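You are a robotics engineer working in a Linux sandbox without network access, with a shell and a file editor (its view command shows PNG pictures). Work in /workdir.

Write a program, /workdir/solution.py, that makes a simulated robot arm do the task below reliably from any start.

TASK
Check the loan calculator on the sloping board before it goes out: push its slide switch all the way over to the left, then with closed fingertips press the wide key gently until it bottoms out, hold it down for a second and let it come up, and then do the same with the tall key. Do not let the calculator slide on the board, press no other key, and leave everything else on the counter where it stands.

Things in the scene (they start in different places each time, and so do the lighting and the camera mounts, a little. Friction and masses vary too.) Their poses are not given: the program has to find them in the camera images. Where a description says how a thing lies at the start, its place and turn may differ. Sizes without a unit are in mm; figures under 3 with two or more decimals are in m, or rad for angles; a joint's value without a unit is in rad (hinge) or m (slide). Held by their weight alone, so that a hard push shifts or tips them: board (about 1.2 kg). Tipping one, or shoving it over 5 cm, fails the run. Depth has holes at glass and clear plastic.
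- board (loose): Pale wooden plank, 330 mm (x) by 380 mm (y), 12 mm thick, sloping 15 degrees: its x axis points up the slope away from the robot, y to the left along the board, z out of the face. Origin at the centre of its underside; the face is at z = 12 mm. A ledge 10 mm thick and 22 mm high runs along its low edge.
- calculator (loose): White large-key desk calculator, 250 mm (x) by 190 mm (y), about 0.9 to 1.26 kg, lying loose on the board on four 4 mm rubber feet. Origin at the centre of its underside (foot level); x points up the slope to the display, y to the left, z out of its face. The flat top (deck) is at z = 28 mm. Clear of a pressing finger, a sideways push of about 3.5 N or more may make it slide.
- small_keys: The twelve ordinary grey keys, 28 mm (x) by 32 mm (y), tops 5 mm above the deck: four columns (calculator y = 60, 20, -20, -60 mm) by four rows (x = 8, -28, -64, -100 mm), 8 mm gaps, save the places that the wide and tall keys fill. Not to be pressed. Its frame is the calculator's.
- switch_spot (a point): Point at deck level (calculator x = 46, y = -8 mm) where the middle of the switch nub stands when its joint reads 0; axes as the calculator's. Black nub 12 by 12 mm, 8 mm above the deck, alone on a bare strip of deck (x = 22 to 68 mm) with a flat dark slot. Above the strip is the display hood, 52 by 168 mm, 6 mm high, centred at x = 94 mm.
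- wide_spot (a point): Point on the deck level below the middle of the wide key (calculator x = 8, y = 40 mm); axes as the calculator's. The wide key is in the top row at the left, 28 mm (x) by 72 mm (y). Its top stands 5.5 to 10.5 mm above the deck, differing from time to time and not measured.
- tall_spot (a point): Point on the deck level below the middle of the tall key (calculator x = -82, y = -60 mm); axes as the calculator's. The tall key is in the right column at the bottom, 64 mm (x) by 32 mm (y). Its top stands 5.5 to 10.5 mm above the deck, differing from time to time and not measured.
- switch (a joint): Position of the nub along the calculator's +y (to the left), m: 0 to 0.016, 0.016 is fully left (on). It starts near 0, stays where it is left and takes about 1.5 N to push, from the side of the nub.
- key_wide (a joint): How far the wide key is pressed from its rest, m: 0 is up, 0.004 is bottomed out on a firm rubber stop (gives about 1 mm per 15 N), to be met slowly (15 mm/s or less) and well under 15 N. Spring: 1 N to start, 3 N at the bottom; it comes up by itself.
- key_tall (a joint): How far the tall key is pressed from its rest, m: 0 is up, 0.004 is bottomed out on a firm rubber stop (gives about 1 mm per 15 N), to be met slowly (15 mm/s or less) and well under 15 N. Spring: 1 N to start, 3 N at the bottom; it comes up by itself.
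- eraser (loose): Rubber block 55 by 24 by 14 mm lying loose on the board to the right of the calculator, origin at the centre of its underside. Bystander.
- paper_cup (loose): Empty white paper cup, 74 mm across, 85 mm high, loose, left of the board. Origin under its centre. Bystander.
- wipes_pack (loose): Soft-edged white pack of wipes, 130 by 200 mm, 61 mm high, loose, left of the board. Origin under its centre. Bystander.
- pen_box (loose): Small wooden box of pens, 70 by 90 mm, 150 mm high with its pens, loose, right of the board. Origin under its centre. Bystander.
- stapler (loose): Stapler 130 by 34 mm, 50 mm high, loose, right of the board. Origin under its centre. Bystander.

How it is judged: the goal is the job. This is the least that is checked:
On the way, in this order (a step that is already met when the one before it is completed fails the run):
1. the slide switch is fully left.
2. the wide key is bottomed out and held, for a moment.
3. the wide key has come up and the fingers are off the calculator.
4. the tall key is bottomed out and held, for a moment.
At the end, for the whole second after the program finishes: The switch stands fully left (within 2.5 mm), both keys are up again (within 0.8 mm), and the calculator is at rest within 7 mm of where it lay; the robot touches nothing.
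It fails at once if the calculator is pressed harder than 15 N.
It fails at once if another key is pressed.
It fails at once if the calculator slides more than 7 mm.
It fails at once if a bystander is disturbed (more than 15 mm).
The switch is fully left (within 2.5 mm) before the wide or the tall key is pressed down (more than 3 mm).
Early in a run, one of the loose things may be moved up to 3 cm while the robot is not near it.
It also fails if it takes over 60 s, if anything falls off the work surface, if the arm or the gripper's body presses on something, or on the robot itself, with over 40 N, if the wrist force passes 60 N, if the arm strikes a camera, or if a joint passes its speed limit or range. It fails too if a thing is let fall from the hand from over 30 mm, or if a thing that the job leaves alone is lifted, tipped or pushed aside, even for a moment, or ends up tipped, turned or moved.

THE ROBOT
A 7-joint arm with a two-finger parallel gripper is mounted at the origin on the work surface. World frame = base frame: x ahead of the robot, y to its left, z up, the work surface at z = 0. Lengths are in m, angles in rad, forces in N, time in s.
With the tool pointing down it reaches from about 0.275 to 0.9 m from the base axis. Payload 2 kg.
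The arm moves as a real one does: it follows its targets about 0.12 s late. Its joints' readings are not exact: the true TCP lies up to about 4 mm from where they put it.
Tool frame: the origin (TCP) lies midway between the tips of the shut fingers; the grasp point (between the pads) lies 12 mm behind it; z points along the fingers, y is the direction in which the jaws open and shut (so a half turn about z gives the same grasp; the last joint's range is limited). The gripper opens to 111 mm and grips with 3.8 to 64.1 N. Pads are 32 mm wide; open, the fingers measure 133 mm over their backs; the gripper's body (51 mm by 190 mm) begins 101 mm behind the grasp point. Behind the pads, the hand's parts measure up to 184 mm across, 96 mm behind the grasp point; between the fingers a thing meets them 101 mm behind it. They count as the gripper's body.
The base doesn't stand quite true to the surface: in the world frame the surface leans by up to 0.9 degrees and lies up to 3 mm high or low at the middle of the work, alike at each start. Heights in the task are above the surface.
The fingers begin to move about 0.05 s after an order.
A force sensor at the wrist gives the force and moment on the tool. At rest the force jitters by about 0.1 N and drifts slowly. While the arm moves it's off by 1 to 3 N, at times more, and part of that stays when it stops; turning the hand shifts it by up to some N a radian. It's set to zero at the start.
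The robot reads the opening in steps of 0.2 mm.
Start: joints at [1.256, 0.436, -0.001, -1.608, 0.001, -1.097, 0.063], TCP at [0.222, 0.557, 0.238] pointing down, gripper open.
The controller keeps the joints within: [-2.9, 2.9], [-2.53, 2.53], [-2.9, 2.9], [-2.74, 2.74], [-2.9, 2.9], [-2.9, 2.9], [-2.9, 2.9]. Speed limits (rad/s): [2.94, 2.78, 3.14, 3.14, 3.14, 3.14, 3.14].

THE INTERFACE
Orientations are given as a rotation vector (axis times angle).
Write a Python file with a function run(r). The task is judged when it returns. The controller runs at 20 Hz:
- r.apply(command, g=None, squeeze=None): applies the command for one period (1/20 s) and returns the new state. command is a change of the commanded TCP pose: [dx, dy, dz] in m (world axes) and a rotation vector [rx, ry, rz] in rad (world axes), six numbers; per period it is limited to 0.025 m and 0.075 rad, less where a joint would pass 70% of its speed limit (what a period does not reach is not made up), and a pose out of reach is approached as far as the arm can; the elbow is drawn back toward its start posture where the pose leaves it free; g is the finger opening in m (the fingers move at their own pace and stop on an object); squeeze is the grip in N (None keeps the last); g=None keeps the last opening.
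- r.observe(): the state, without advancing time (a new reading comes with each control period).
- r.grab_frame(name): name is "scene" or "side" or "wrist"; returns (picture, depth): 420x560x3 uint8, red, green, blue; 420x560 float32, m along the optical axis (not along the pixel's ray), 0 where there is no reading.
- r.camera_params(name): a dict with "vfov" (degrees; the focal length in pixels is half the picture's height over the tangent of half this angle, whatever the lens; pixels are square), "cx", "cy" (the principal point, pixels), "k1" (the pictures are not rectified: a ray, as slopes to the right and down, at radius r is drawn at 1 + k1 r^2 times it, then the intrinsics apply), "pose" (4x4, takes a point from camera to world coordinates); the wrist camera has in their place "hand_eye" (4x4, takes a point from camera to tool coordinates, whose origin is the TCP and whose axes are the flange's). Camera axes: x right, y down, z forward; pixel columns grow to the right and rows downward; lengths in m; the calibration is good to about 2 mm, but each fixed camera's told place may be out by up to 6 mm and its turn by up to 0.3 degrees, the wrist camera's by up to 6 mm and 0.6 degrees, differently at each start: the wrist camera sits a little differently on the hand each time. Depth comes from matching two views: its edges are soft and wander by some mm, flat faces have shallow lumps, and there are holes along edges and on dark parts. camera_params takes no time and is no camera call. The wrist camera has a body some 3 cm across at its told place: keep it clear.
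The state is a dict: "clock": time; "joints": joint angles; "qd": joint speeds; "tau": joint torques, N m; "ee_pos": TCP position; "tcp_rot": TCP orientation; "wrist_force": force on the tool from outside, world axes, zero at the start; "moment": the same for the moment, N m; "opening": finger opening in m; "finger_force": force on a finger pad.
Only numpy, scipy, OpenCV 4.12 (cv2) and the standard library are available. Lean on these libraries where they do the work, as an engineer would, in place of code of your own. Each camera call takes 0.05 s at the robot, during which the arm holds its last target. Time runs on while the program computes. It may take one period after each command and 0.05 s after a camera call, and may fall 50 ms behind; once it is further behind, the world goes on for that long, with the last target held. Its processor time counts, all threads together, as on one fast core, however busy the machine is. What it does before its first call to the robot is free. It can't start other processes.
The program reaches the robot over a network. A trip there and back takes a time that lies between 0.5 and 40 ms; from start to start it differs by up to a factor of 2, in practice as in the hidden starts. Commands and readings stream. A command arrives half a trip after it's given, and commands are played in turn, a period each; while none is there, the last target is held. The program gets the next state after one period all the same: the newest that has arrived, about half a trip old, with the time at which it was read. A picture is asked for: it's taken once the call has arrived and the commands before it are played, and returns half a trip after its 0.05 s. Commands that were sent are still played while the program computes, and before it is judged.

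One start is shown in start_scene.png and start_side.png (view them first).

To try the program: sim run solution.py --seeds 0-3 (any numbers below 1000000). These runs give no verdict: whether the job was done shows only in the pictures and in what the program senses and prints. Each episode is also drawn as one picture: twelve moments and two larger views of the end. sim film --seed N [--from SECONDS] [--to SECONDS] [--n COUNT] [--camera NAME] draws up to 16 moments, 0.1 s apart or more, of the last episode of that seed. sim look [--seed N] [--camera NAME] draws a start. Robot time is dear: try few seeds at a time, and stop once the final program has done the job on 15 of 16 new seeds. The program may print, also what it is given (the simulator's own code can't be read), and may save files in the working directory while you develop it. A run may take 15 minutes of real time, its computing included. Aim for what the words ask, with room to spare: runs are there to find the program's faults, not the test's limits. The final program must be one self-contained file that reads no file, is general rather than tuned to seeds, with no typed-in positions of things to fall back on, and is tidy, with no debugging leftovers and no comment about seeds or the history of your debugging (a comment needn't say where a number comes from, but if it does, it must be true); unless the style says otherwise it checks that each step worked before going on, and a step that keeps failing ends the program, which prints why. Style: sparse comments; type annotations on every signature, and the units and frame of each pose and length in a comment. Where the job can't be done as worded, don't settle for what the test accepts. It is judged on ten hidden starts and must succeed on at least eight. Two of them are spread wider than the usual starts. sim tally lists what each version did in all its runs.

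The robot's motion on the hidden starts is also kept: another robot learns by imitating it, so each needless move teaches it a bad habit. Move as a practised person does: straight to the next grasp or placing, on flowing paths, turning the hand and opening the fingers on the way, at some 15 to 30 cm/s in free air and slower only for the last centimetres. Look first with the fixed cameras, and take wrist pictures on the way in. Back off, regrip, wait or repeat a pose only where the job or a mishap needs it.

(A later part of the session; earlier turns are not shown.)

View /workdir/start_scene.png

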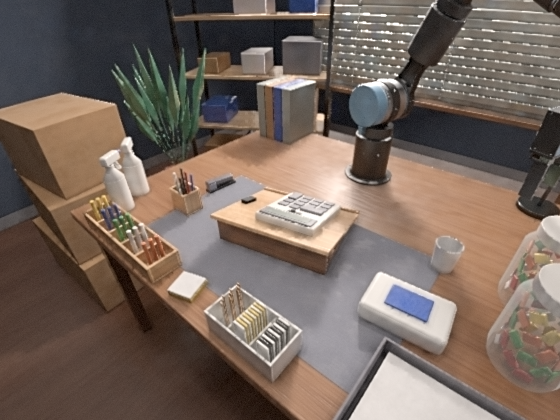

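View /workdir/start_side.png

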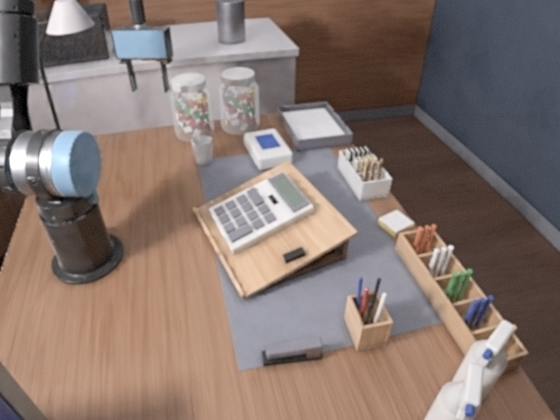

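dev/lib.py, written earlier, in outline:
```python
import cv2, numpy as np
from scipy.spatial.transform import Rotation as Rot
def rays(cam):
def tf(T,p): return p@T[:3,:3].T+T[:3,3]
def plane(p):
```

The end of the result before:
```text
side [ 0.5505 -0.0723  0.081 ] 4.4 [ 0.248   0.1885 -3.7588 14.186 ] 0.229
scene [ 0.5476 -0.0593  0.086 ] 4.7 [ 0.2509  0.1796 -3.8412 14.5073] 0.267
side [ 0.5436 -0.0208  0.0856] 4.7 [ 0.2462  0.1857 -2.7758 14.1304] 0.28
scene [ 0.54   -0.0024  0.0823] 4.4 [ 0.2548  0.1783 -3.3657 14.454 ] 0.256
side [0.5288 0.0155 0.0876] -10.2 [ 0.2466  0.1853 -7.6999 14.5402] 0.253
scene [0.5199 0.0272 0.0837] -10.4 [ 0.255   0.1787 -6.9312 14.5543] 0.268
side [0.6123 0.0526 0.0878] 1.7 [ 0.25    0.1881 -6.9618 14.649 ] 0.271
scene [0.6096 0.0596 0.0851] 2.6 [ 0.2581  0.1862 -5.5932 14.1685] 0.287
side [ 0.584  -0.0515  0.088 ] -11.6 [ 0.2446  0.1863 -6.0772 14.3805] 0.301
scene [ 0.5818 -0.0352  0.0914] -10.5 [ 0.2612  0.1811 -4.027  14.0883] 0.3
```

```bash
cd /workdir; (cat dev/lib.py; cat <<'E'
import pickle,time
def run(r):
    s=r.observe(); log=[]; pics=[]
    T,_=coarse(r.grab_frame('side')[1],r.camera_params('side'))
    st={'p':s['ee_pos'].copy(),'R':Rot.from_rotvec(s['tcp_rot'])}
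    def step(p,R):
        s=r.apply(np.r_[p-st['p'],(R*st['R'].inv()).as_rotvec()],g=0.,squeeze=20); st['p'],st['R']=p,R; log.append((p,s)); return s
    def move(p,R,dur):
        p0,R0=st['p'],st['R']; w=(R*R0.inv()).as_rotvec(); n=int(dur*20)
        for i in range(1,n+1):
            t=i/n; a=t**3*(10-15*t+6*t*t); step(p0+a*(p-p0),Rot.from_rotvec(a*w)*R0)
    def pic():
        a=r.observe(); f=r.grab_frame('wrist'); pics.append((a,f,r.observe()))
    R=Rot.from_matrix(np.c_[T[:3,1],T[:3,0],-T[:3,2]])
    for q,d in(([.046,.1,.15],3),([.046,.0,.10],1.2),([.046,-.04,.06],1),([.046,-.04,.035],1)):
        move(tf(T,np.array(q)),R,d); move(st['p'],R,.5); pic()
    move(tf(T,np.array([.046,-.02,.035])),R,1.5);move(st['p'],R,.5)
    move(tf(T,np.array([.046,-.02,.025])),R,1.5);move(st['p'],R,.5); pic()
    pickle.dump(dict(T=T,log=log,pics=pics,cam=r.camera_params('wrist')),open(f'/workdir/dev/e_{T[0,3]*1e5:.0f}.pkl','wb'))
    print(T[0,3],s['joints'],log[-1][1]['joints'])
E
) > dev/ex.py; sim run dev/ex.py --seeds 0-2
cat > dev/show2.py <<'E'
import pickle,glob,cv2,numpy as np
rows=[]
for f in sorted(glob.glob('dev/e_*.pkl')):
    d=pickle.load(open(f,'rb'))
    rows.append(np.hstack([p[1][0][...,::-1] for p in d['pics'][:4]]))
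def cd(dp):
    dd=cv2.applyColorMap(((dp*4000)%256).astype(np.uint8),cv2.COLORMAP_TURBO); dd[dp==0]=0; return dd
rows.append(np.hstack([cd(p[1][1]) for p in d['pics'][:4]]))
cv2.imwrite('dev/v.png',np.vstack(rows))
E
python3 dev/show2.py
```

View /workdir/dev/v.png

```text
seed 0: ran (13.98 s, 0.09 s of it while the program computed)
  peaks (forces smoothed over 0.04 s; joint_speed as a share of its limit): {'wrist_N': 0.63, 'joint_speed': 0.32}
  printed:
    0.5535914407766201 [ 1.25639588e+00  4.36963941e-01 -1.10093005e-03 -1.60899982e+00
      7.31027512e-04 -1.09715965e+00  6.30280541e-02] [ 0.24057311  0.46764595 -0.04491486 -1.92370514  0.12584425 -0.50544621
     -1.84639805]
seed 1: ran (13.96 s, 0.11 s of it while the program computed)
  peaks (forces smoothed over 0.04 s; joint_speed as a share of its limit): {'wrist_N': 0.62, 'joint_speed': 0.33}
  printed:
    0.5441076266936359 [ 1.25641395e+00  4.36980505e-01 -1.12613693e-03 -1.60901781e+00
      7.36133414e-04 -1.09711184e+00  6.29923280e-02] [ 0.02014251  0.4514879  -0.0586046  -1.96530013  0.13533019 -0.48754728
     -1.78630381]
seed 2: ran (13.95 s, 0.1 s of it while the program computed)
  peaks (forces smoothed over 0.04 s; joint_speed as a share of its limit): {'wrist_N': 0.61, 'joint_speed': 0.24}
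  printed:
    0.5279737917467553 [ 1.25643828e+00  4.36981124e-01 -1.11451197e-03 -1.60900151e+00
      7.16468493e-04 -1.09709734e+00  6.30043738e-02] [ 0.17627352  0.42777292 -0.13352602 -2.03182912  0.06433404 -0.43034361
     -1.39680417]
seed 0 drawn, picture: /workdir/pics/film_9_0.png
seed 1 drawn, picture: /workdir/pics/film_9_1.png
seed 2 drawn, picture: /workdir/pics/film_9_2.png
3 run
```

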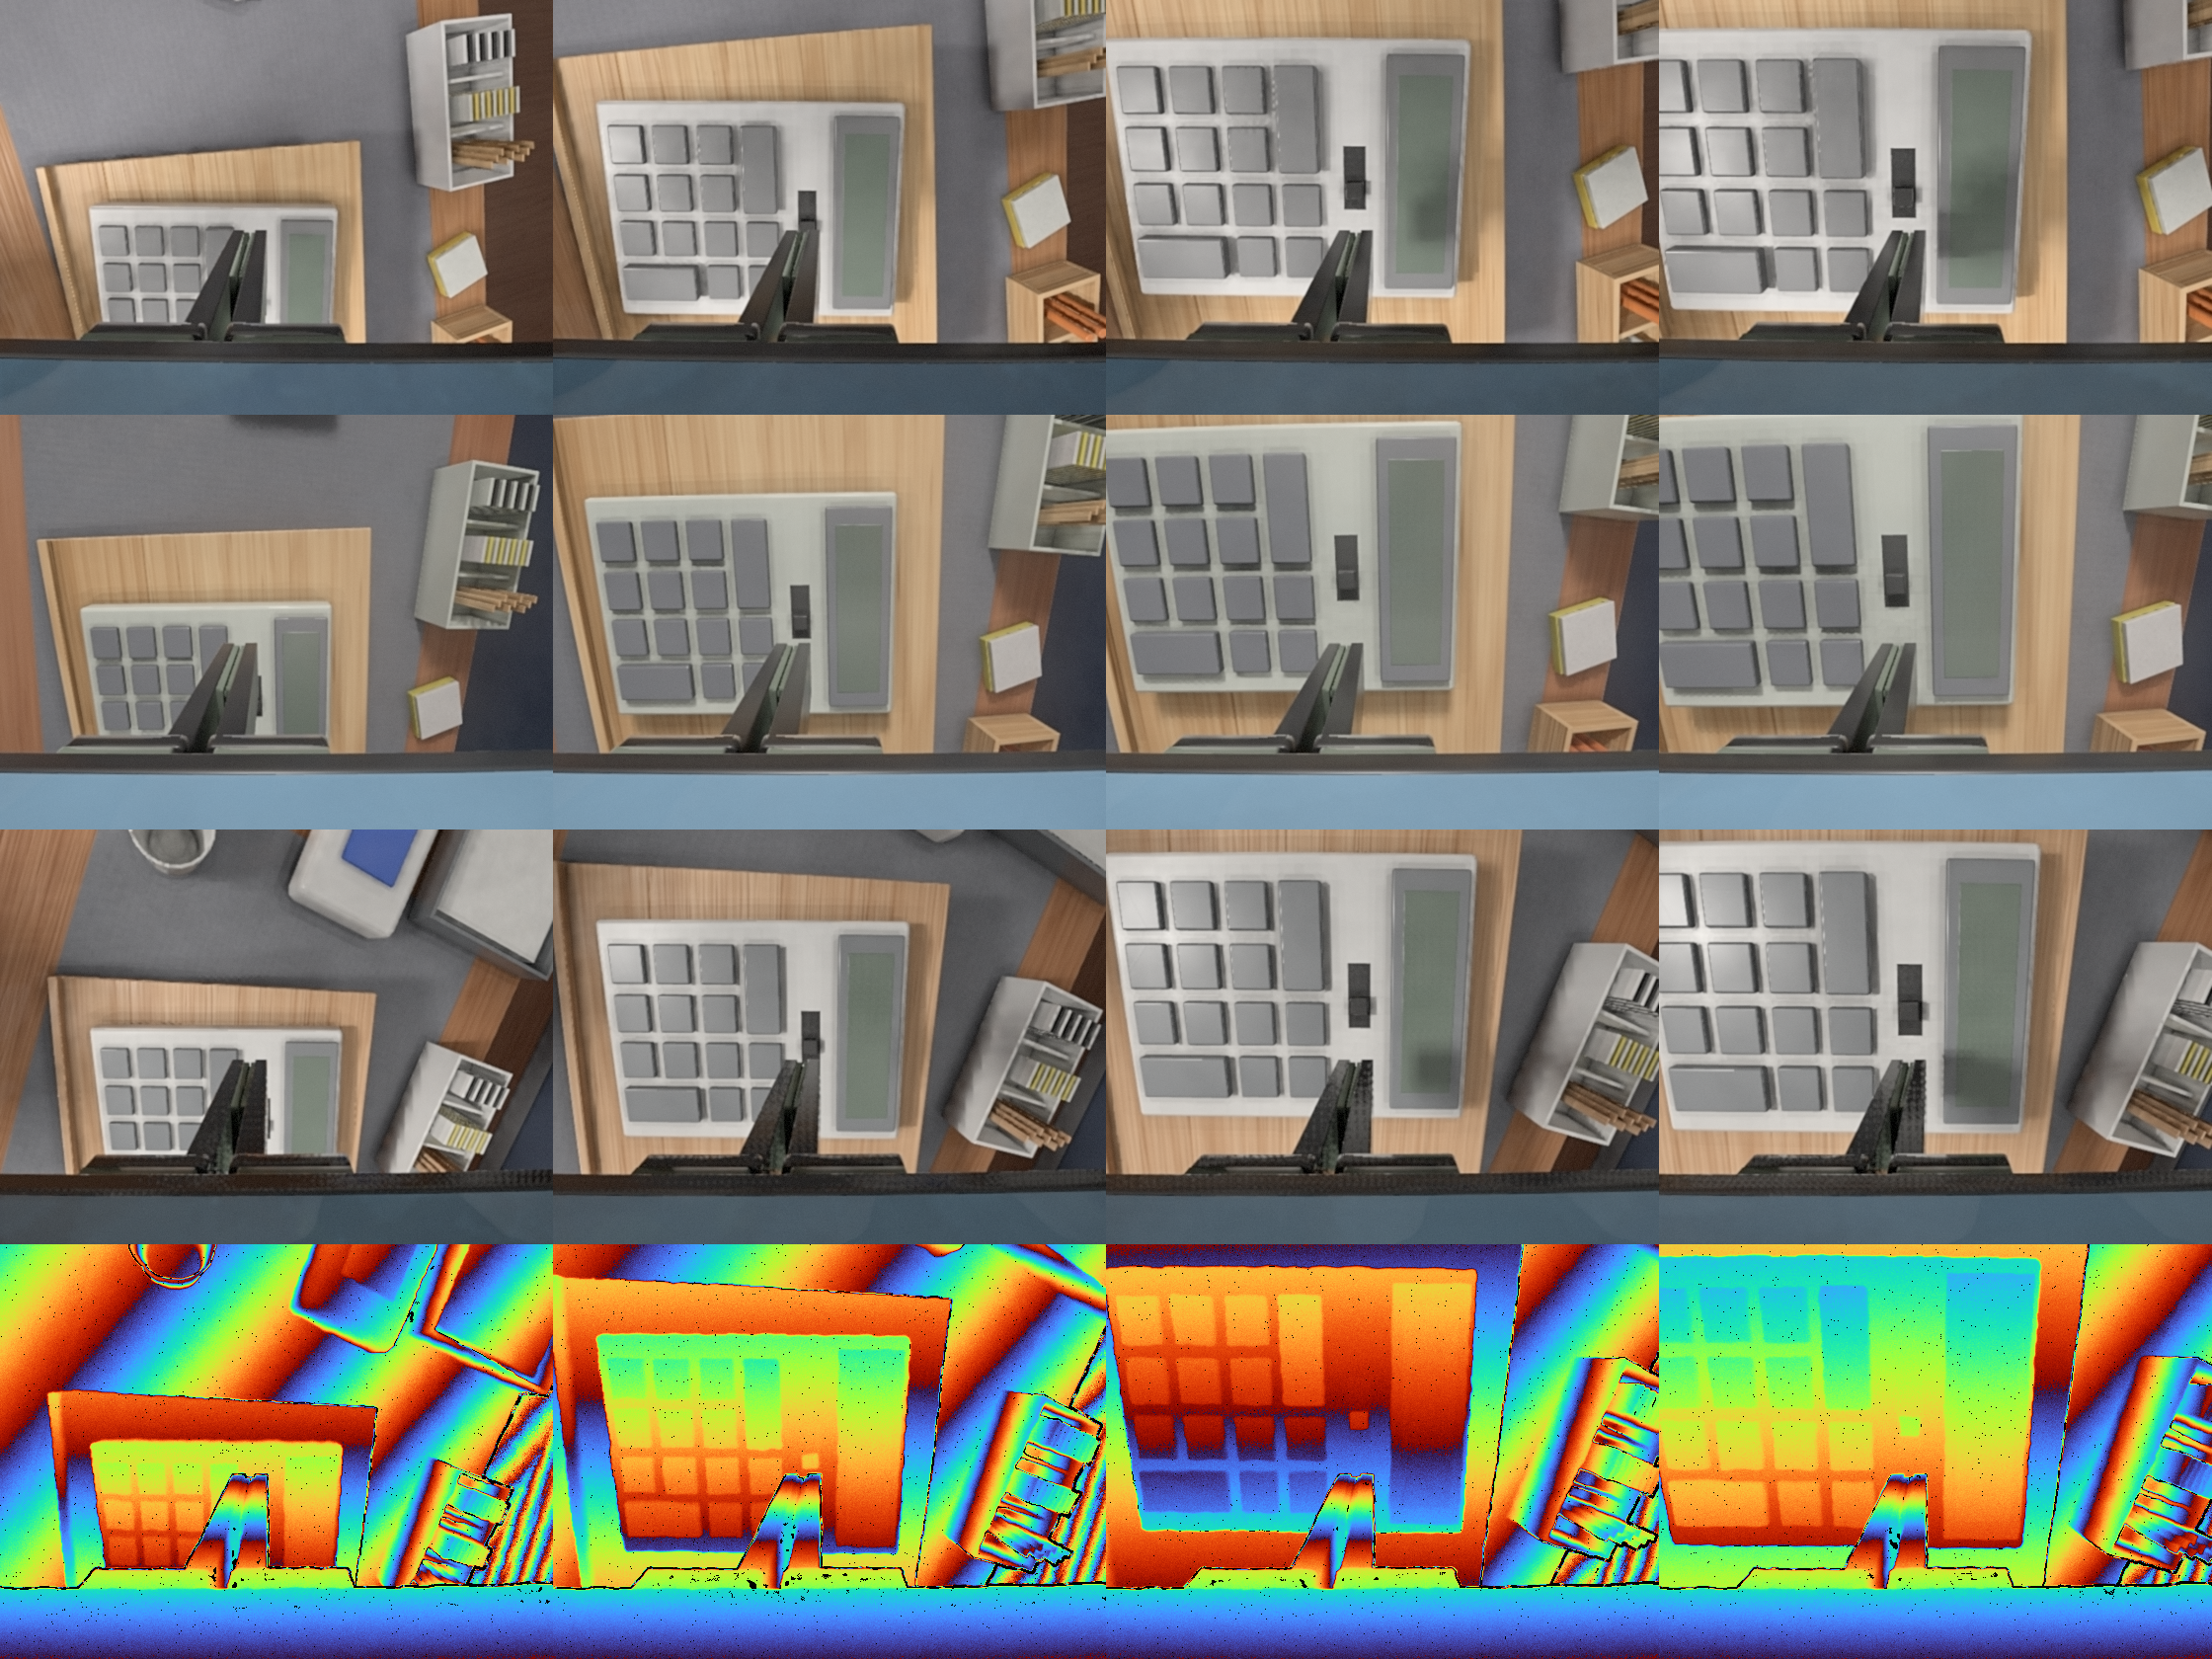

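```bash
cd /workdir; cat > dev/t2.py <<'E'
import pickle,glob,time
from lib import *
np.set_printoptions(precision=2,suppress=True,linewidth=150)
ims=[]
for f in sorted(glob.glob('dev/e_*.pkl')):
    d=pickle.load(open(f,'rb')); cam=d['cam']; ry=rays(cam)
    row=[]
    for k in (1,2):
        im,dp=d['pics'][k][1]
        P=tf(cam['hand_eye'],ry*dp[...,None])[dp>0]*1000
        P=P[(P[:,2]<15)&(P[:,2]>-110)&(abs(P[:,1])<50)&(abs(P[:,0])<50)]
        c=np.zeros((500,800,3),np.uint8)
        for a,o in((0,200),(1,600)):
            c[((P[:,2]+110)*4).astype(int).clip(0,499),(P[:,a]*4+o).astype(int).clip(0,799)]=255
            c[:,o,2]=255; c[440,:,2]=255
        row.append(c)
    row.append(cv2.resize(im[215:315,200:300,::-1],None,fx=5,fy=5,interpolation=cv2.INTER_CUBIC))
    ims.append(np.hstack(row))
    print(f,d['log'][-1][1]['opening'])
cv2.imwrite('dev/v.png',np.vstack(ims))
T=d['T']
for p,s in d['log'][::3]: print(round(s['clock'],2),tf(np.linalg.inv(T),p)*1000,(s['ee_pos']-p)@T[:3,:3]*1000,s['wrist_force']@T[:3,:3],round(s['opening'],3))
for a,_,b in d['pics']: print(a['clock'],b['clock'])
E
python3 dev/t2.py
```

View /workdir/dev/v.png

```text
dev/e_52797.pkl 0.00041
dev/e_54411.pkl 0.00041
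dev/e_55359.pkl 0.00041
0.2 [-100.99  541.7   182.55] [-0.03  0.01 -0.01] [-0.26  0.02 -0.16] 0.111
0.35 [-100.61  540.54  182.46] [-0.4   1.2   0.08] [0.2  0.2  0.06] 0.082
0.5 [-99.05 535.88 182.12] [-1.84  4.95  0.23] [-0.2   0.23 -0.11] 0.039
0.65 [-95.78 526.04 181.4 ] [-2.96  8.85  0.72] [-0.07  1.    0.22] 0.004
0.8 [-90.48 510.13 180.22] [-3.93 13.09  1.37] [-0.52  1.   -0.06] 0.0
0.95 [-83.08 487.89 178.58] [-5.35 17.83  1.85] [-0.99  0.19 -0.14] 0.0
1.1 [-73.68 459.64 176.5 ] [-6.92 22.61  2.22] [-0.5   0.73 -0.27] 0.0
1.25 [-62.54 426.17 174.04] [-8.25 26.76  2.61] [-0.85  0.78  0.29] 0.0
1.4 [-50.05 388.61 171.27] [-9.27 29.98  2.95] [-0.4   1.92 -0.45] 0.0
1.55 [-36.66 348.39 168.3 ] [-9.94 32.05  3.24] [-0.78  1.34  0.18] 0.0
1.7 [-22.91 307.07 165.26] [-10.2   32.85   3.43] [-1.24  0.72  0.14] 0.0
1.85 [ -9.34 266.3  162.25] [-10.06  32.34   3.5 ] [-0.83  0.3  -0.32] 0.0
2.0 [  3.51 227.68 159.41] [-9.24 30.06  3.48] [-1.51  0.44  0.4 ] 0.0
2.15 [ 15.15 192.71 156.83] [-8.37 26.91  3.3 ] [-2.03  1.36 -0.05] 0.0
2.3 [ 25.16 162.61 154.61] [-7.21 22.75  3.  ] [-1.54  1.33  0.68] 0.0
2.45 [ 33.25 138.31 152.82] [-6.03 17.81  2.69] [-1.84  1.21 -0.04] 0.0
2.6 [ 39.25 120.28 151.49] [-5.23 11.55  2.82] [-2.56  0.03  0.22] 0.0
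2.75 [ 43.18 108.49 150.63] [-3.6   6.07  2.62] [-2.06  0.7  -0.19] 0.0
2.9 [ 45.25 102.25 150.17] [-2.22  1.85  2.17] [-1.99 -0.12  0.35] 0.0
3.05 [ 45.95 100.16 150.01] [-0.53  0.37  1.48] [-1.99  0.31  0.19] 0.0
3.2 [ 46. 100. 150.] [0.17 0.31 0.79] [-2.39  0.34  0.17] 0.0
3.35 [ 46. 100. 150.] [0.4  0.66 0.69] [-2.25  0.44  0.53] 0.0
3.5 [ 46. 100. 150.] [0.49 0.72 0.67] [-2.27  0.7   0.36] 0.0
3.65 [ 46. 100. 150.] [0.53 0.56 0.63] [-2.48  0.64  0.3 ] 0.0
3.87 [ 46.    98.39 149.2 ] [0.57 1.86 1.35] [-2.56  0.61  0.21] 0.0
4.02 [ 46.    89.65 144.82] [1.21 8.15 4.55] [-2.53  1.83  0.77] 0.0
4.17 [ 46.    72.48 136.24] [ 1.91 15.03  8.02] [-2.68  0.83  0.68] 0.0
4.32 [ 46.  50. 125.] [ 1.22 18.04  9.6 ] [-2.41  1.12  0.35] 0.0
4.47 [ 46.    27.52 113.76] [ 0.74 16.99  9.26] [-2.14  1.17 -0.1 ] 0.0
4.62 [ 46.    10.35 105.18] [-0.78 11.97  6.38] [-2.79  0.19  0.17] 0.0
4.77 [ 46.     1.61 100.8 ] [-0.95  4.88  2.89] [-3.03 -0.3   0.16] 0.0
4.92 [ 46.  -0. 100.] [-0.18  0.48  0.73] [-2.06  0.44  0.21] 0.0
5.07 [ 46.  -0. 100.] [0.47 0.69 0.53] [-2.56  0.57  0.07] 0.0
5.22 [ 46.  -0. 100.] [0.7  1.3  0.43] [-2.54  0.37  0.59] 0.0
5.37 [ 46.  -0. 100.] [0.81 1.35 0.36] [-2.33  0.54  0.45] 0.0
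5.58 [46.   -0.34 99.66] [0.89 0.89 0.8 ] [-2.53  0.5   0.43] 0.0
5.73 [46.   -4.14 95.86] [1.49 3.65 4.55] [-2.    0.43  1.11] 0.0
5.88 [ 46.  -12.7  87.3] [1.97 7.25 9.04] [-2.17  0.43  1.25] 0.0
6.03 [ 46.   -23.73  76.27] [0.74 8.83 9.47] [-2.04  0.82  0.53] 0.0
6.18 [ 46.   -33.48  66.52] [-0.9   7.25  7.12] [-2.47  0.47  0.7 ] 0.0
6.33 [ 46.   -38.94  61.06] [-0.57  3.52  3.77] [-2.47  0.33  0.48] 0.0
6.48 [ 46. -40.  60.] [-0.16  0.47  0.88] [-2.55  0.53  0.37] 0.0
6.63 [ 46. -40.  60.] [0.44 0.46 0.55] [-2.41  0.87  0.58] 0.0
6.78 [ 46. -40.  60.] [0.65 0.88 0.46] [-2.51  0.95  0.49] 0.0
6.93 [ 46. -40.  60.] [0.8  1.05 0.43] [-2.35  0.96  0.55] 0.0
7.15 [ 46.   -40.    59.79] [0.79 0.5  0.63] [-2.6   0.94  0.37] 0.0
7.3 [ 46.   -40.    57.41] [1.29 0.26 2.96] [-2.47  0.69  0.18] 0.0
7.45 [ 46.   -40.    52.06] [1.91 0.13 6.29] [-2.24  0.52  0.46] 0.0
7.6 [ 46.   -40.    45.17] [1.05 0.05 6.52] [-2.16  0.66  0.17] 0.0
7.75 [ 46.   -40.    39.08] [0.39 0.16 4.96] [-2.46  0.83  0.32] 0.0
7.9 [ 46.   -40.    35.67] [0.23 0.25 2.71] [-2.09  0.91  0.43] 0.0
8.05 [ 46. -40.  35.] [0.32 0.3  0.84] [-2.11  0.81  0.14] 0.0
8.2 [ 46. -40.  35.] [0.57 0.31 0.63] [-2.11  0.54  0.48] 0.0
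8.35 [ 46. -40.  35.] [0.59 0.4  0.56] [-2.31  0.51  0.87] 0.0
8.5 [ 46. -40.  35.] [0.54 0.46 0.5 ] [-2.03  0.62  0.51] 0.0
8.72 [ 46.   -39.95  35.  ] [0.49 0.43 0.45] [-2.2   0.49  0.68] 0.0
8.87 [ 46.   -39.29  35.  ] [ 0.44 -0.27  0.41] [-2.29  0.66  0.48] 0.0
9.02 [ 46.   -37.56  35.  ] [ 0.2  -1.8   0.28] [-2.42  0.37  0.7 ] 0.0
9.17 [ 46.   -34.77  35.  ] [ 0.29 -2.    0.08] [-2.29  0.35  0.38] 0.0
9.32 [ 46.   -31.25  35.  ] [ 0.71 -1.72  0.27] [-2.25  0.48  0.34] 0.0
9.47 [ 46.   -27.53  35.  ] [ 0.65 -2.18  0.53] [-2.39  0.04  0.31] 0.0
9.62 [ 46.  -24.2  35. ] [ 0.61 -1.92  0.56] [-2.11  0.16  0.39] 0.0
9.77 [ 46.   -21.73  35.  ] [ 0.6  -1.31  0.56] [-2.61  0.47  0.5 ] 0.0
9.92 [ 46.   -20.38  35.  ] [ 0.58 -0.55  0.58] [-2.3   0.41  0.62] 0.0
10.07 [ 46.   -20.01  35.  ] [0.57 0.06 0.59] [-2.48  0.25  0.56] 0.0
10.22 [ 46. -20.  35.] [0.53 0.21 0.58] [-2.43  0.33  0.59] 0.0
10.37 [ 46. -20.  35.] [0.53 0.15 0.63] [-2.47  0.42  0.75] 0.0
10.52 [ 46. -20.  35.] [0.48 0.11 0.64] [-2.3   0.47  0.51] 0.0
10.67 [ 46. -20.  35.] [0.48 0.1  0.65] [-2.16  0.37  0.57] 0.0
10.82 [ 46.   -20.    34.81] [0.45 0.06 0.85] [-2.36  0.42  0.54] 0.0
10.97 [ 46.   -20.    34.13] [0.7  0.41 1.43] [-2.26  0.58  0.46] 0.0
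11.12 [ 46.  -20.   32.9] [1.15 0.44 2.49] [-2.73  0.35  0.37] 0.0
11.27 [ 46.   -20.    31.24] [1.04 0.27 2.65] [-2.71  0.6   0.49] 0.0
11.42 [ 46.   -20.    29.38] [0.63 0.22 2.18] [-2.75  0.24  0.14] 0.0
11.57 [ 46.   -20.    27.62] [0.51 0.2  1.92] [-2.31  0.8   0.32] 0.0
11.72 [ 46.   -20.    26.22] [0.54 0.15 1.65] [-2.29  0.47  0.42] 0.0
11.87 [ 46.   -20.    25.35] [0.52 0.21 1.24] [-2.53  0.47  0.41] 0.0
12.02 [ 46.   -20.    25.03] [0.53 0.25 0.84] [-2.13  0.33  0.01] 0.0
12.17 [ 46. -20.  25.] [0.59 0.31 0.65] [-2.18  0.43  0.21] 0.0
12.32 [ 46. -20.  25.] [0.58 0.32 0.63] [-2.13  0.45  0.09] 0.0
12.47 [ 46. -20.  25.] [0.55 0.35 0.59] [-2.08  0.64  0.34] 0.0
12.62 [ 46. -20.  25.] [0.56 0.33 0.6 ] [-2.01  0.41  0.28] 0.0
3.65 3.7167
5.4167 5.4833
6.9833 7.05
8.55 8.6167
12.6167 12.6833
```

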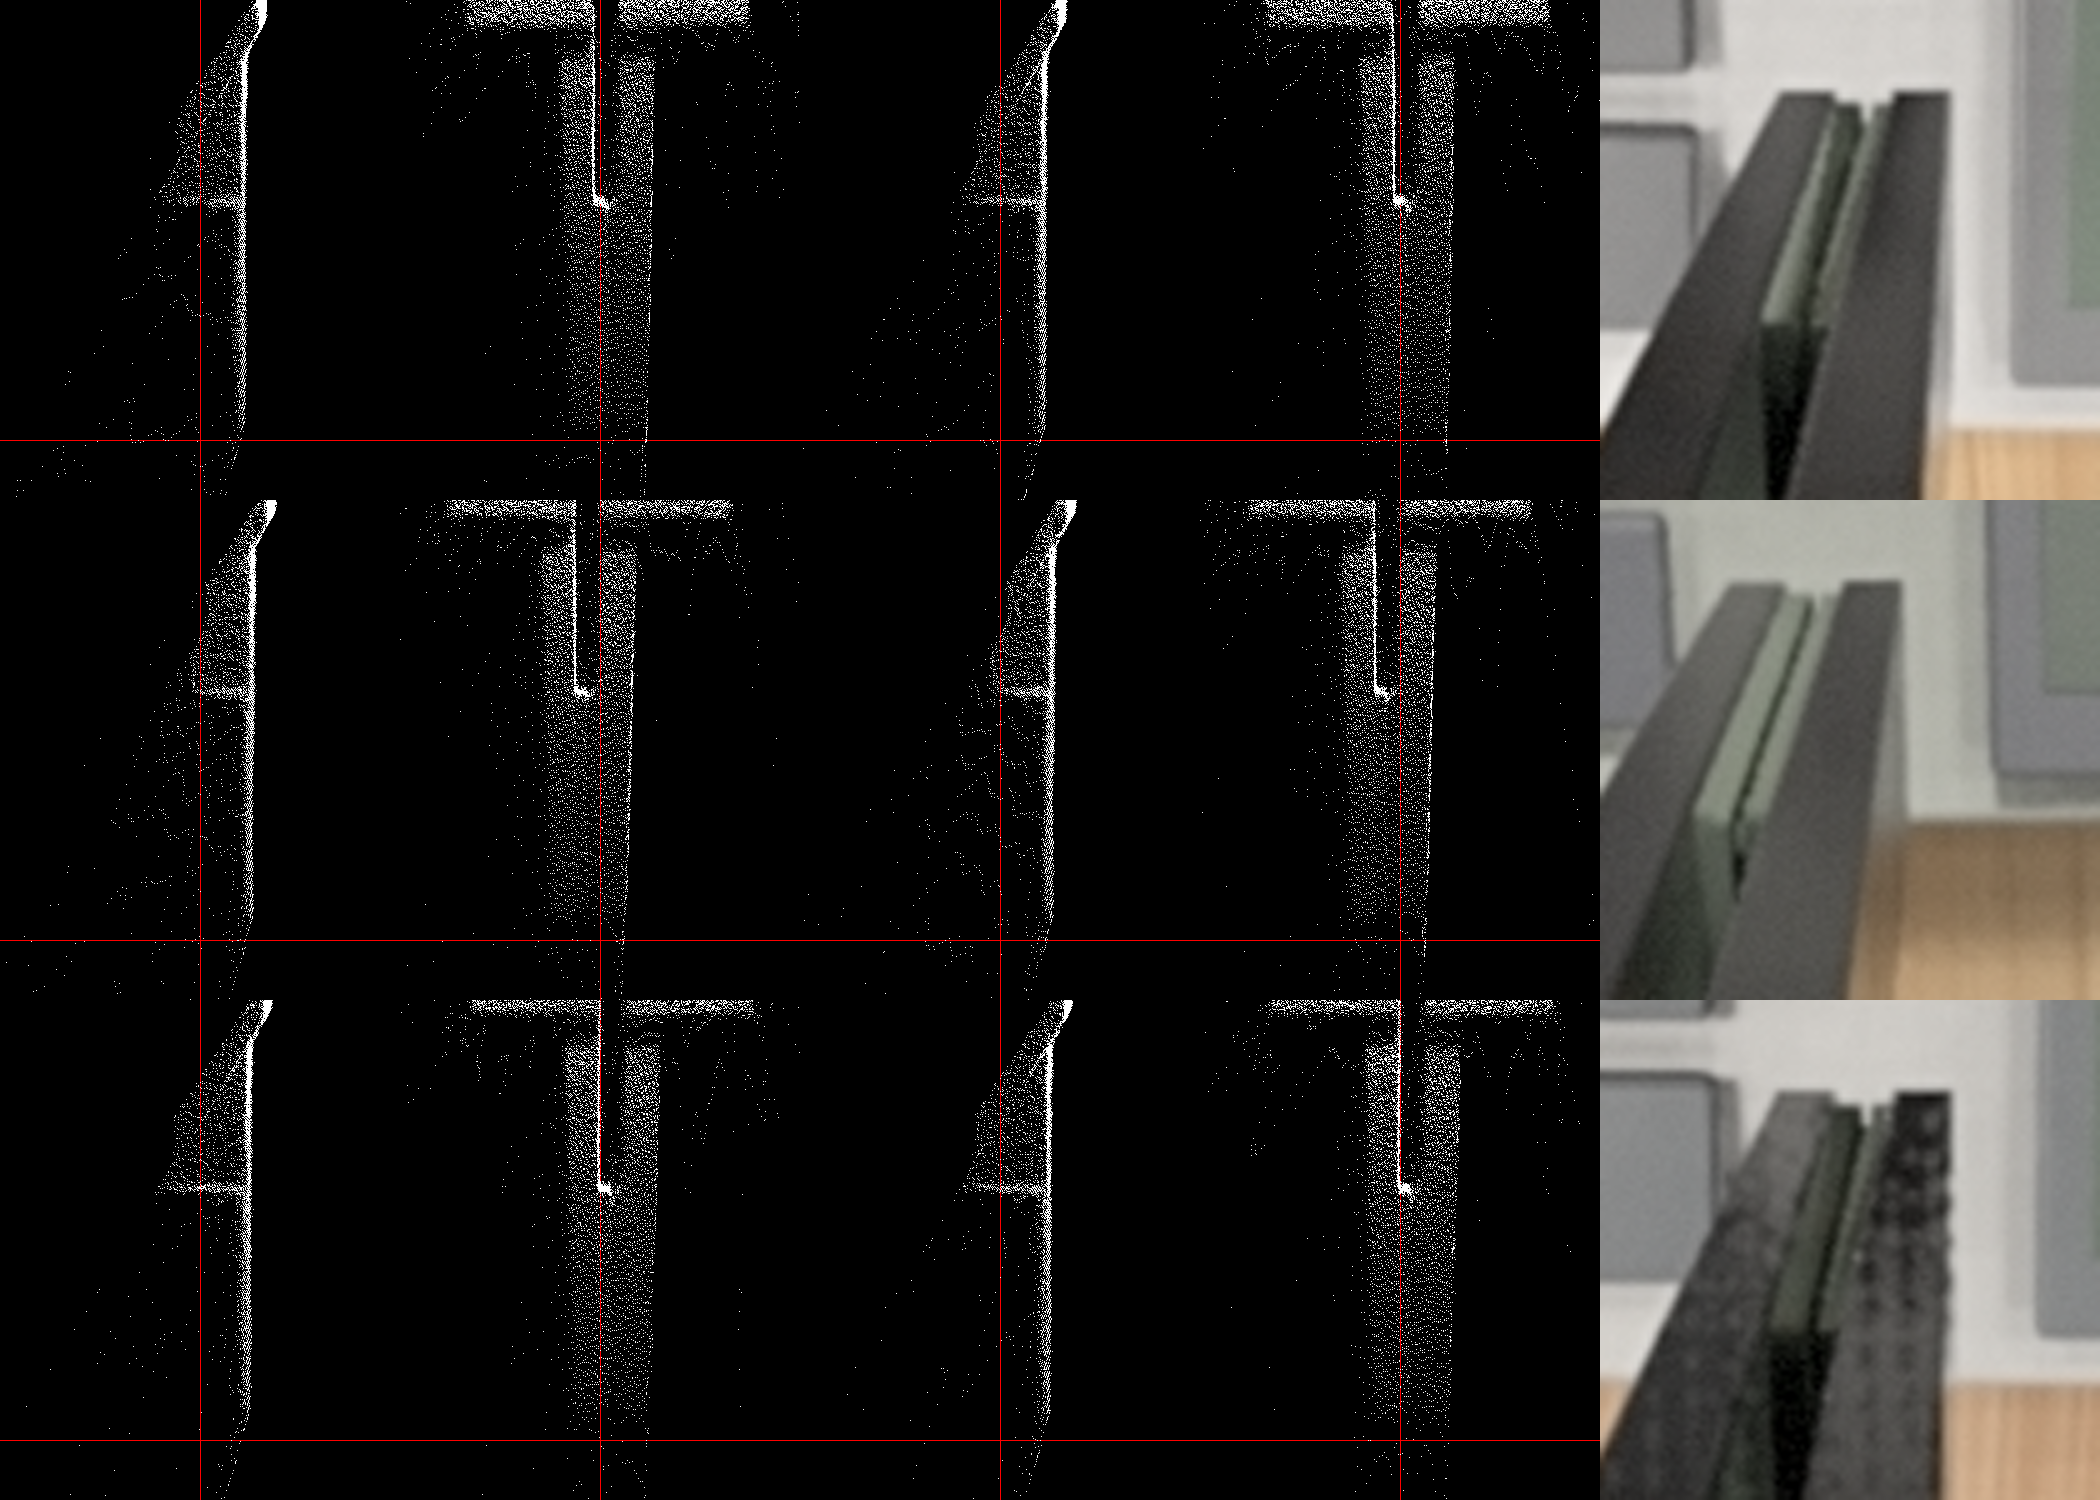

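```bash
cd /workdir; cat > dev/vis.py <<'E'
"""Check the loan calculator: slide its switch left, then press the wide key and the tall key.

Lengths are in m, angles in rad, forces in N and times in s. A pose is a 4x4 matrix.
The deck frame has the calculator's axes (x up the slope, y left, z out of the face) and its
origin at the middle of the deck.
"""
from typing import Any, NamedTuple

import cv2
import numpy as np
from scipy.interpolate import CubicHermiteSpline
from scipy.ndimage import map_coordinates
from scipy.optimize import least_squares
from scipy.spatial.transform import Rotation

Array = np.ndarray

PERIOD = 0.05  # s
SLOPE = np.radians(15)

# The calculator: m, deck frame. A box is (middle x, middle y, size x, size y).
BODY = (0.0, 0.0, 0.250, 0.190)
HOOD = (0.094, 0.0, 0.052, 0.168)
WIDE_KEY = (0.008, 0.040, 0.028, 0.072)
TALL_KEY = (-0.082, -0.060, 0.064, 0.032)
SLOT = (0.046, 0.0, 0.024, 0.044)  # the nub's travel, with a border
KEY_ROWS, KEY_COLUMNS = (0.008, -0.028, -0.064, -0.100), (0.060, 0.020, -0.020, -0.060)
KEY_SIZE = (0.028, 0.032)
DECK_HEIGHT = 0.028  # above the board
KEY_HEIGHT, HOOD_HEIGHT, BIG_KEY_HEIGHT, NUB_HEIGHT = 0.005, 0.006, 0.008, 0.008
NUB_HALF, NUB_OFF_Y, NUB_ON_Y = 0.006, -0.008, 0.008
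KEY_TRAVEL = 0.004

FINGER_FACE = 0.013  # m, tool x of the shut fingers' side that faces the wrist camera

MAP_CELL, MAP_HALF = 0.001, 0.225  # m, cell and half width of the model's height map


class Failure(Exception):
    """A step did not work."""


def transform(pose: Array, points: Array) -> Array:
    """Take points (..., 3; m) from the pose's own frame to its parent frame."""
    return np.einsum("ij,...j->...i", pose[:3, :3], points, optimize=False) + pose[:3, 3]


def make_pose(position: Array, rotation: Rotation) -> Array:
    pose = np.eye(4)
    pose[:3, :3], pose[:3, 3] = rotation.as_matrix(), position
    return pose


def inside(points: Array, box: tuple, margin: float = 0.0) -> Array:
    """Which points (m, deck frame) lie over the box grown by margin (m)."""
    return ((np.abs(points[..., 0] - box[0]) < box[2] / 2 + margin)
            & (np.abs(points[..., 1] - box[1]) < box[3] / 2 + margin))


def model_heights() -> Array:
    """The calculator's height map (m, deck frame), rows along x and columns along y."""
    axis = np.arange(-MAP_HALF + MAP_CELL / 2, MAP_HALF, MAP_CELL)
    grid = np.stack(np.meshgrid(axis, axis, indexing="ij"), axis=-1)
    heights = np.where(inside(grid, BODY), 0.0, -DECK_HEIGHT)
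    for x in KEY_ROWS:
        for y in KEY_COLUMNS:
            heights[inside(grid, (x, y, *KEY_SIZE))] = KEY_HEIGHT
    heights[inside(grid, WIDE_KEY) | inside(grid, TALL_KEY)] = BIG_KEY_HEIGHT
    heights[inside(grid, HOOD)] = HOOD_HEIGHT
    return heights.astype(np.float32)


MODEL = model_heights()
SOFT_MODEL = cv2.GaussianBlur(np.maximum(MODEL, 0), (0, 0), 1.5)


class Camera:
    """A camera's lens model. mount is its pose in the world, or in the tool frame at the wrist."""

    def __init__(self, params: dict, step: int) -> None:
        self.mount = np.array(params["pose"] if "pose" in params else params["hand_eye"])
        focal = 210 / np.tan(np.radians(params["vfov"]) / 2)
        self.matrix = np.array([[focal, 0, params["cx"]], [0, focal, params["cy"]], [0, 0, 1]])
        self.distortion = np.array([params["k1"], 0, 0, 0])
        self.step = step
        pixels = np.dstack(np.meshgrid(np.arange(0., 560, step), np.arange(0., 420, step)))
        slopes = cv2.undistortPoints(pixels.reshape(-1, 1, 2), self.matrix, self.distortion)
        self.rays = np.dstack([slopes.reshape(pixels.shape), np.ones(pixels.shape[:2])])

    def cloud(self, depth: Array) -> Array:
        """Points (m, the mount's parent frame) for every step-th pixel, NaN without a reading."""
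        depth = depth[::self.step, ::self.step, None]
        return cv2.transform(self.rays * np.where(depth > 0, depth, np.nan), self.mount[:3])

    def project(self, points: Array) -> Array:
        """Pixels (column, row) of points (n, 3; m, the mount's parent frame)."""
        local = transform(np.linalg.inv(self.mount), points)
        return cv2.projectPoints(local, np.zeros(3), np.zeros(3), self.matrix, self.distortion)[0][:, 0]


def find_board(cloud: Array, usable: Array) -> tuple[Array, Array]:
    """A point (m) on the board's face and the face's normal, both in the world frame."""
    smooth = cv2.blur(cloud, (3, 3))
    normals = np.cross(np.gradient(smooth, axis=0)[usable], np.gradient(smooth, axis=1)[usable])
    tilt = np.arctan2(np.hypot(normals[:, 0], normals[:, 1]), normals[:, 2])
    points = cloud[usable][np.abs(tilt - SLOPE) < 0.12]
    if len(points) < 100:
        raise Failure("no sloping board in view")
    rng = np.random.default_rng(0)
    a, b, c = rng.choice(points, (3, 600))
    normals = np.cross(b - a, c - a)
    normals *= np.sign(normals[:, 2:]) / (np.linalg.norm(normals, axis=1, keepdims=True) + 1e-12)
    heights = np.einsum("pi,ni->pn", rng.choice(points, 500), normals) - (a * normals).sum(1)
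    # The deck votes for the plane below it, so that it is not itself taken for the board.
    votes = (np.abs(heights) < 0.003).sum(0) + 0.5 * (np.abs(heights - DECK_HEIGHT - 0.003) < 0.006).sum(0)
    best = np.argmax(votes * (np.abs(np.arccos(normals[:, 2]) - SLOPE) < 0.06))
    point, normal = a[best], normals[best]
    for _ in range(3):
        face = points[np.abs((points - point) @ normal) < 0.003]
        point, normal = face.mean(0), np.linalg.eigh(np.cov(face.T))[1][:, 0]
    return point, normal * np.sign(normal[2])


def find_calculator(cloud: Array) -> Array:
    """The deck's rough pose in the world, from a fixed camera's cloud (m, world frame)."""
    reach = np.hypot(cloud[..., 0], cloud[..., 1])
    usable = (reach > 0.2) & (reach < 1.0) & (cloud[..., 2] > 0.015) & (cloud[..., 2] < 0.2)
    point, normal = find_board(cloud, usable)
    left = np.cross(normal, [0, 0, 1.0])
    left /= np.linalg.norm(left)
    board = make_pose(point, Rotation.from_matrix(np.c_[np.cross(left, normal), left, normal]))
    local = cv2.transform(cloud, np.linalg.inv(board)[:3])
    raised = usable & (np.abs(local[..., 2] - DECK_HEIGHT - 0.004) < 0.012)
    filled = cv2.morphologyEx(raised.astype(np.uint8), cv2.MORPH_CLOSE, np.ones((2, 2)))
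    count, labels = cv2.connectedComponents(cv2.morphologyEx(filled, cv2.MORPH_OPEN, np.ones((3, 3))))
    for label in range(1, count):
        blob = local[raised & (labels == label), :2].astype(np.float32)
        if len(blob) < 100:
            continue
        middle, size, degrees = cv2.minAreaRect(blob)
        if np.allclose(sorted(size, reverse=True), BODY[2:], atol=0.03):
            yaw = (degrees + (90 if size[0] > size[1] else 0)) % 180 - 90
            return board @ make_pose([*middle, DECK_HEIGHT], Rotation.from_euler("z", yaw, degrees=True))
    raise Failure("nothing of the calculator's size on the board")


def fingertip_error(camera: Camera, picture: Array, cloud: Array) -> Array:
    """Where the shut fingers' tips appear less where they are (m, tool frame)."""
    side = cloud[inside(cloud, (FINGER_FACE, 0, 0.024, 0.044)) & (np.abs(cloud[..., 2] + 0.028) < 0.018)]
    if len(side) < 50:
        raise Failure("the wrist camera does not see the fingers")
    side = side[np.abs(side[:, 0] - np.median(side[:, 0])) < 0.0015]
    y = np.percentile(side[:, 1], [4, 96]).mean()
    x = np.median(side[np.abs(side[:, 1] - y) > 0.004, 0])
    # Depth is soft at edges, so the tips' end is read from the dark fingers' outline.
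    z = np.linspace(-0.014, 0.014, 113)
    lines = np.stack(np.meshgrid(x, y + np.array([-0.007, -0.006, 0.006, 0.007]), z), axis=-1)
    pixels = camera.project(lines.reshape(-1, 3))
    grey = map_coordinates(picture[..., 1], pixels.T[::-1], output=float, order=1)
    rise = np.gradient(grey.reshape(-1, len(z)).mean(0))
    weights = np.maximum(rise - 0.4 * rise.max(), 0)
    return np.array([x - FINGER_FACE, y, np.average(z, weights=weights)])


def match_outline(points: Array) -> Array:
    """The calculator's offset (m) from the origin of the rough deck frame the points are in."""
    cell, half = 0.003, 0.165
    size = round(2 * half / cell)
    near = inside(points, (0, 0, 2 * half, 2 * half)) & (np.abs(points[:, 2] + 0.01) < 0.035)
    if near.sum() < 2000:
        raise Failure("the wrist camera does not see the calculator")
    points = points[near]
    index = np.ravel_multi_index(((points[:, :2] + half) / cell).astype(int).T, (size, size), mode="clip")
    counts = np.bincount(index, minlength=size * size).reshape(size, size)
    heights = np.bincount(index, points[:, 2], size * size).reshape(size, size) / np.maximum(counts, 1)
    model = cv2.resize(MODEL, None, fx=MAP_CELL / cell, fy=MAP_CELL / cell, interpolation=cv2.INTER_AREA)
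    score = cv2.matchTemplate(model, heights.astype(np.float32), cv2.TM_CCOEFF_NORMED,
                              mask=(counts > 0).astype(np.uint8))
    shift = MAP_HALF - half - cell * np.array(np.unravel_index(np.nanargmax(score), score.shape))
    on_top = inside(points[:, :2] - shift, BODY, -0.01)
    return np.array([*shift, np.median(points[on_top, 2]) - KEY_HEIGHT / 2])


def model_height(points: Array) -> Array:
    """The blurred model's height (m) under points (m, deck frame)."""
    return map_coordinates(SOFT_MODEL, (points[:, :2].T + MAP_HALF) / MAP_CELL - 0.5, output=float, order=1)


def fit_relief(points: Array) -> Array:
    """The deck's pose in the nearly right deck frame the points (m) are in, from keys and hood."""
    unknown = inside(points, SLOT) | inside(points, WIDE_KEY, 0.003) | inside(points, TALL_KEY, 0.003)
    points = points[inside(points, BODY, -0.007) & ~unknown & (np.abs(points[:, 2] - 0.003) < 0.012)]
    if len(points) < 1500:
        raise Failure("the wrist camera sees too little of the calculator")
    points = np.random.default_rng(0).choice(points, 3000)

    def to_deck(p: Array) -> Array:
        return make_pose(p[:3], Rotation.from_rotvec(p[3:6]))

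    def misfit(p: Array) -> Array:
        moved = transform(to_deck(p), points)
        return moved[:, 2] - model_height(moved * (1 + p[6]))  # p[6] is the depth's scale error

    fit = least_squares(misfit, np.zeros(7), loss="soft_l1", f_scale=0.001,
                        x_scale=[1, 1, 1, 10, 10, 10, 10], ftol=1e-3, gtol=None, max_nfev=15)
    fit_relief.info=(fit.x[6],fit.nfev,np.median(np.abs(fit.fun))*1000)
    if np.median(np.abs(fit.fun)) > 0.001:
        raise Failure("what the wrist camera sees does not fit the calculator")
    return np.linalg.inv(to_deck(fit.x))


def nub_position(points: Array) -> float:
    """The nub's middle (m, deck y) among points (m, deck frame); NaN if it does not show."""
    top = points[inside(points, SLOT) & (np.abs(points[:, 2] - NUB_HEIGHT) < 0.002)]
    return float(np.percentile(top[:, 1], [10, 90]).mean()) if len(top) > 20 else np.nan


def key_top(points: Array, key: tuple) -> float:
    """A key's height (m, deck z) among points (m, deck frame); NaN if it does not show."""
    top = points[inside(points, key, -0.005) & (np.abs(points[:, 2] - BIG_KEY_HEIGHT) < 0.007)]
    return float(np.median(top[:, 2])) if len(top) > 20 else np.nan
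E
cat > dev/t3.py <<'E'
import pickle,glob,time
from vis import *
cv2.setNumThreads(1)
np.set_printoptions(precision=2,suppress=True,linewidth=170)
for f in sorted(glob.glob('dev/g_*.pkl')):
    d=pickle.load(open(f,'rb'))
    for n in('side','scene'):
        t=time.process_time();T=find_calculator(Camera(d[n][1],2).cloud(d[n][0][1])); print(n,T[:3,3]*1000,np.degrees(np.arctan2(T[1,0],T[0,0])).round(1),round(time.process_time()-t,3))
for f in sorted(glob.glob('dev/e_*.pkl')):
    d=pickle.load(open(f,'rb')); print(f)
    cam=Camera(d['cam'],2); _,(im,dp),_=d['pics'][2]; e=fingertip_error(cam,im,cam.cloud(dp)); 
    for a,(im,dp),b in d['pics']:
        t=time.process_time()
        c=cam.cloud(dp); ee=fingertip_error(cam,im,c); c=c-e
        tool=make_pose(b['ee_pos'],Rotation.from_rotvec(b['tcp_rot']))
        T=d['T']@make_pose([.02,-.03,.005],Rotation.from_rotvec([0.01,0,.04]))
        W=transform(tool,c[c[...,2]>.005])
        T=T@make_pose(match_outline(transform(np.linalg.inv(T),W)),Rotation.identity())
        T=T@fit_relief(transform(np.linalg.inv(T),W)); p=transform(np.linalg.inv(T),W)
        D=np.linalg.inv(d['T'])@T
        print(ee*1000,D[:3,3]*1000,Rotation.from_matrix(D[:3,:3]).as_rotvec(degrees=True),np.round(fit_relief.info,4).tolist(),np.array([nub_position(p),key_top(p,WIDE_KEY),key_top(p,TALL_KEY)])*1000,round(time.process_time()-t,3))
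    c=cam.cloud(dp)[185:205,100:180]; print('body x',np.nanmedian(c[...,0])*1000)
E
python3 dev/t3.py
```

```text
Traceback (most recent call last):
  File "/workdir/dev/t3.py", line 8, in <module>
    t=time.process_time();T=find_calculator(Camera(d[n][1],2).cloud(d[n][0][1])); print(n,T[:3,3]*1000,np.degrees(np.arctan2(T[1,0],T[0,0])).round(1),round(time.process_time()-t,3))
                            ~~~~~~~~~~~~~~~^^^^^^^^^^^^^^^^^^^^^^^^^^^^^^^^^^^^^
  File "/workdir/dev/vis.py", line 128, in find_calculator
    point, normal = find_board(cloud, usable)
                    ~~~~~~~~~~^^^^^^^^^^^^^^^
  File "/workdir/dev/vis.py", line 108, in find_board
    raise Failure("no sloping board in view")
vis.Failure: no sloping board in view
```

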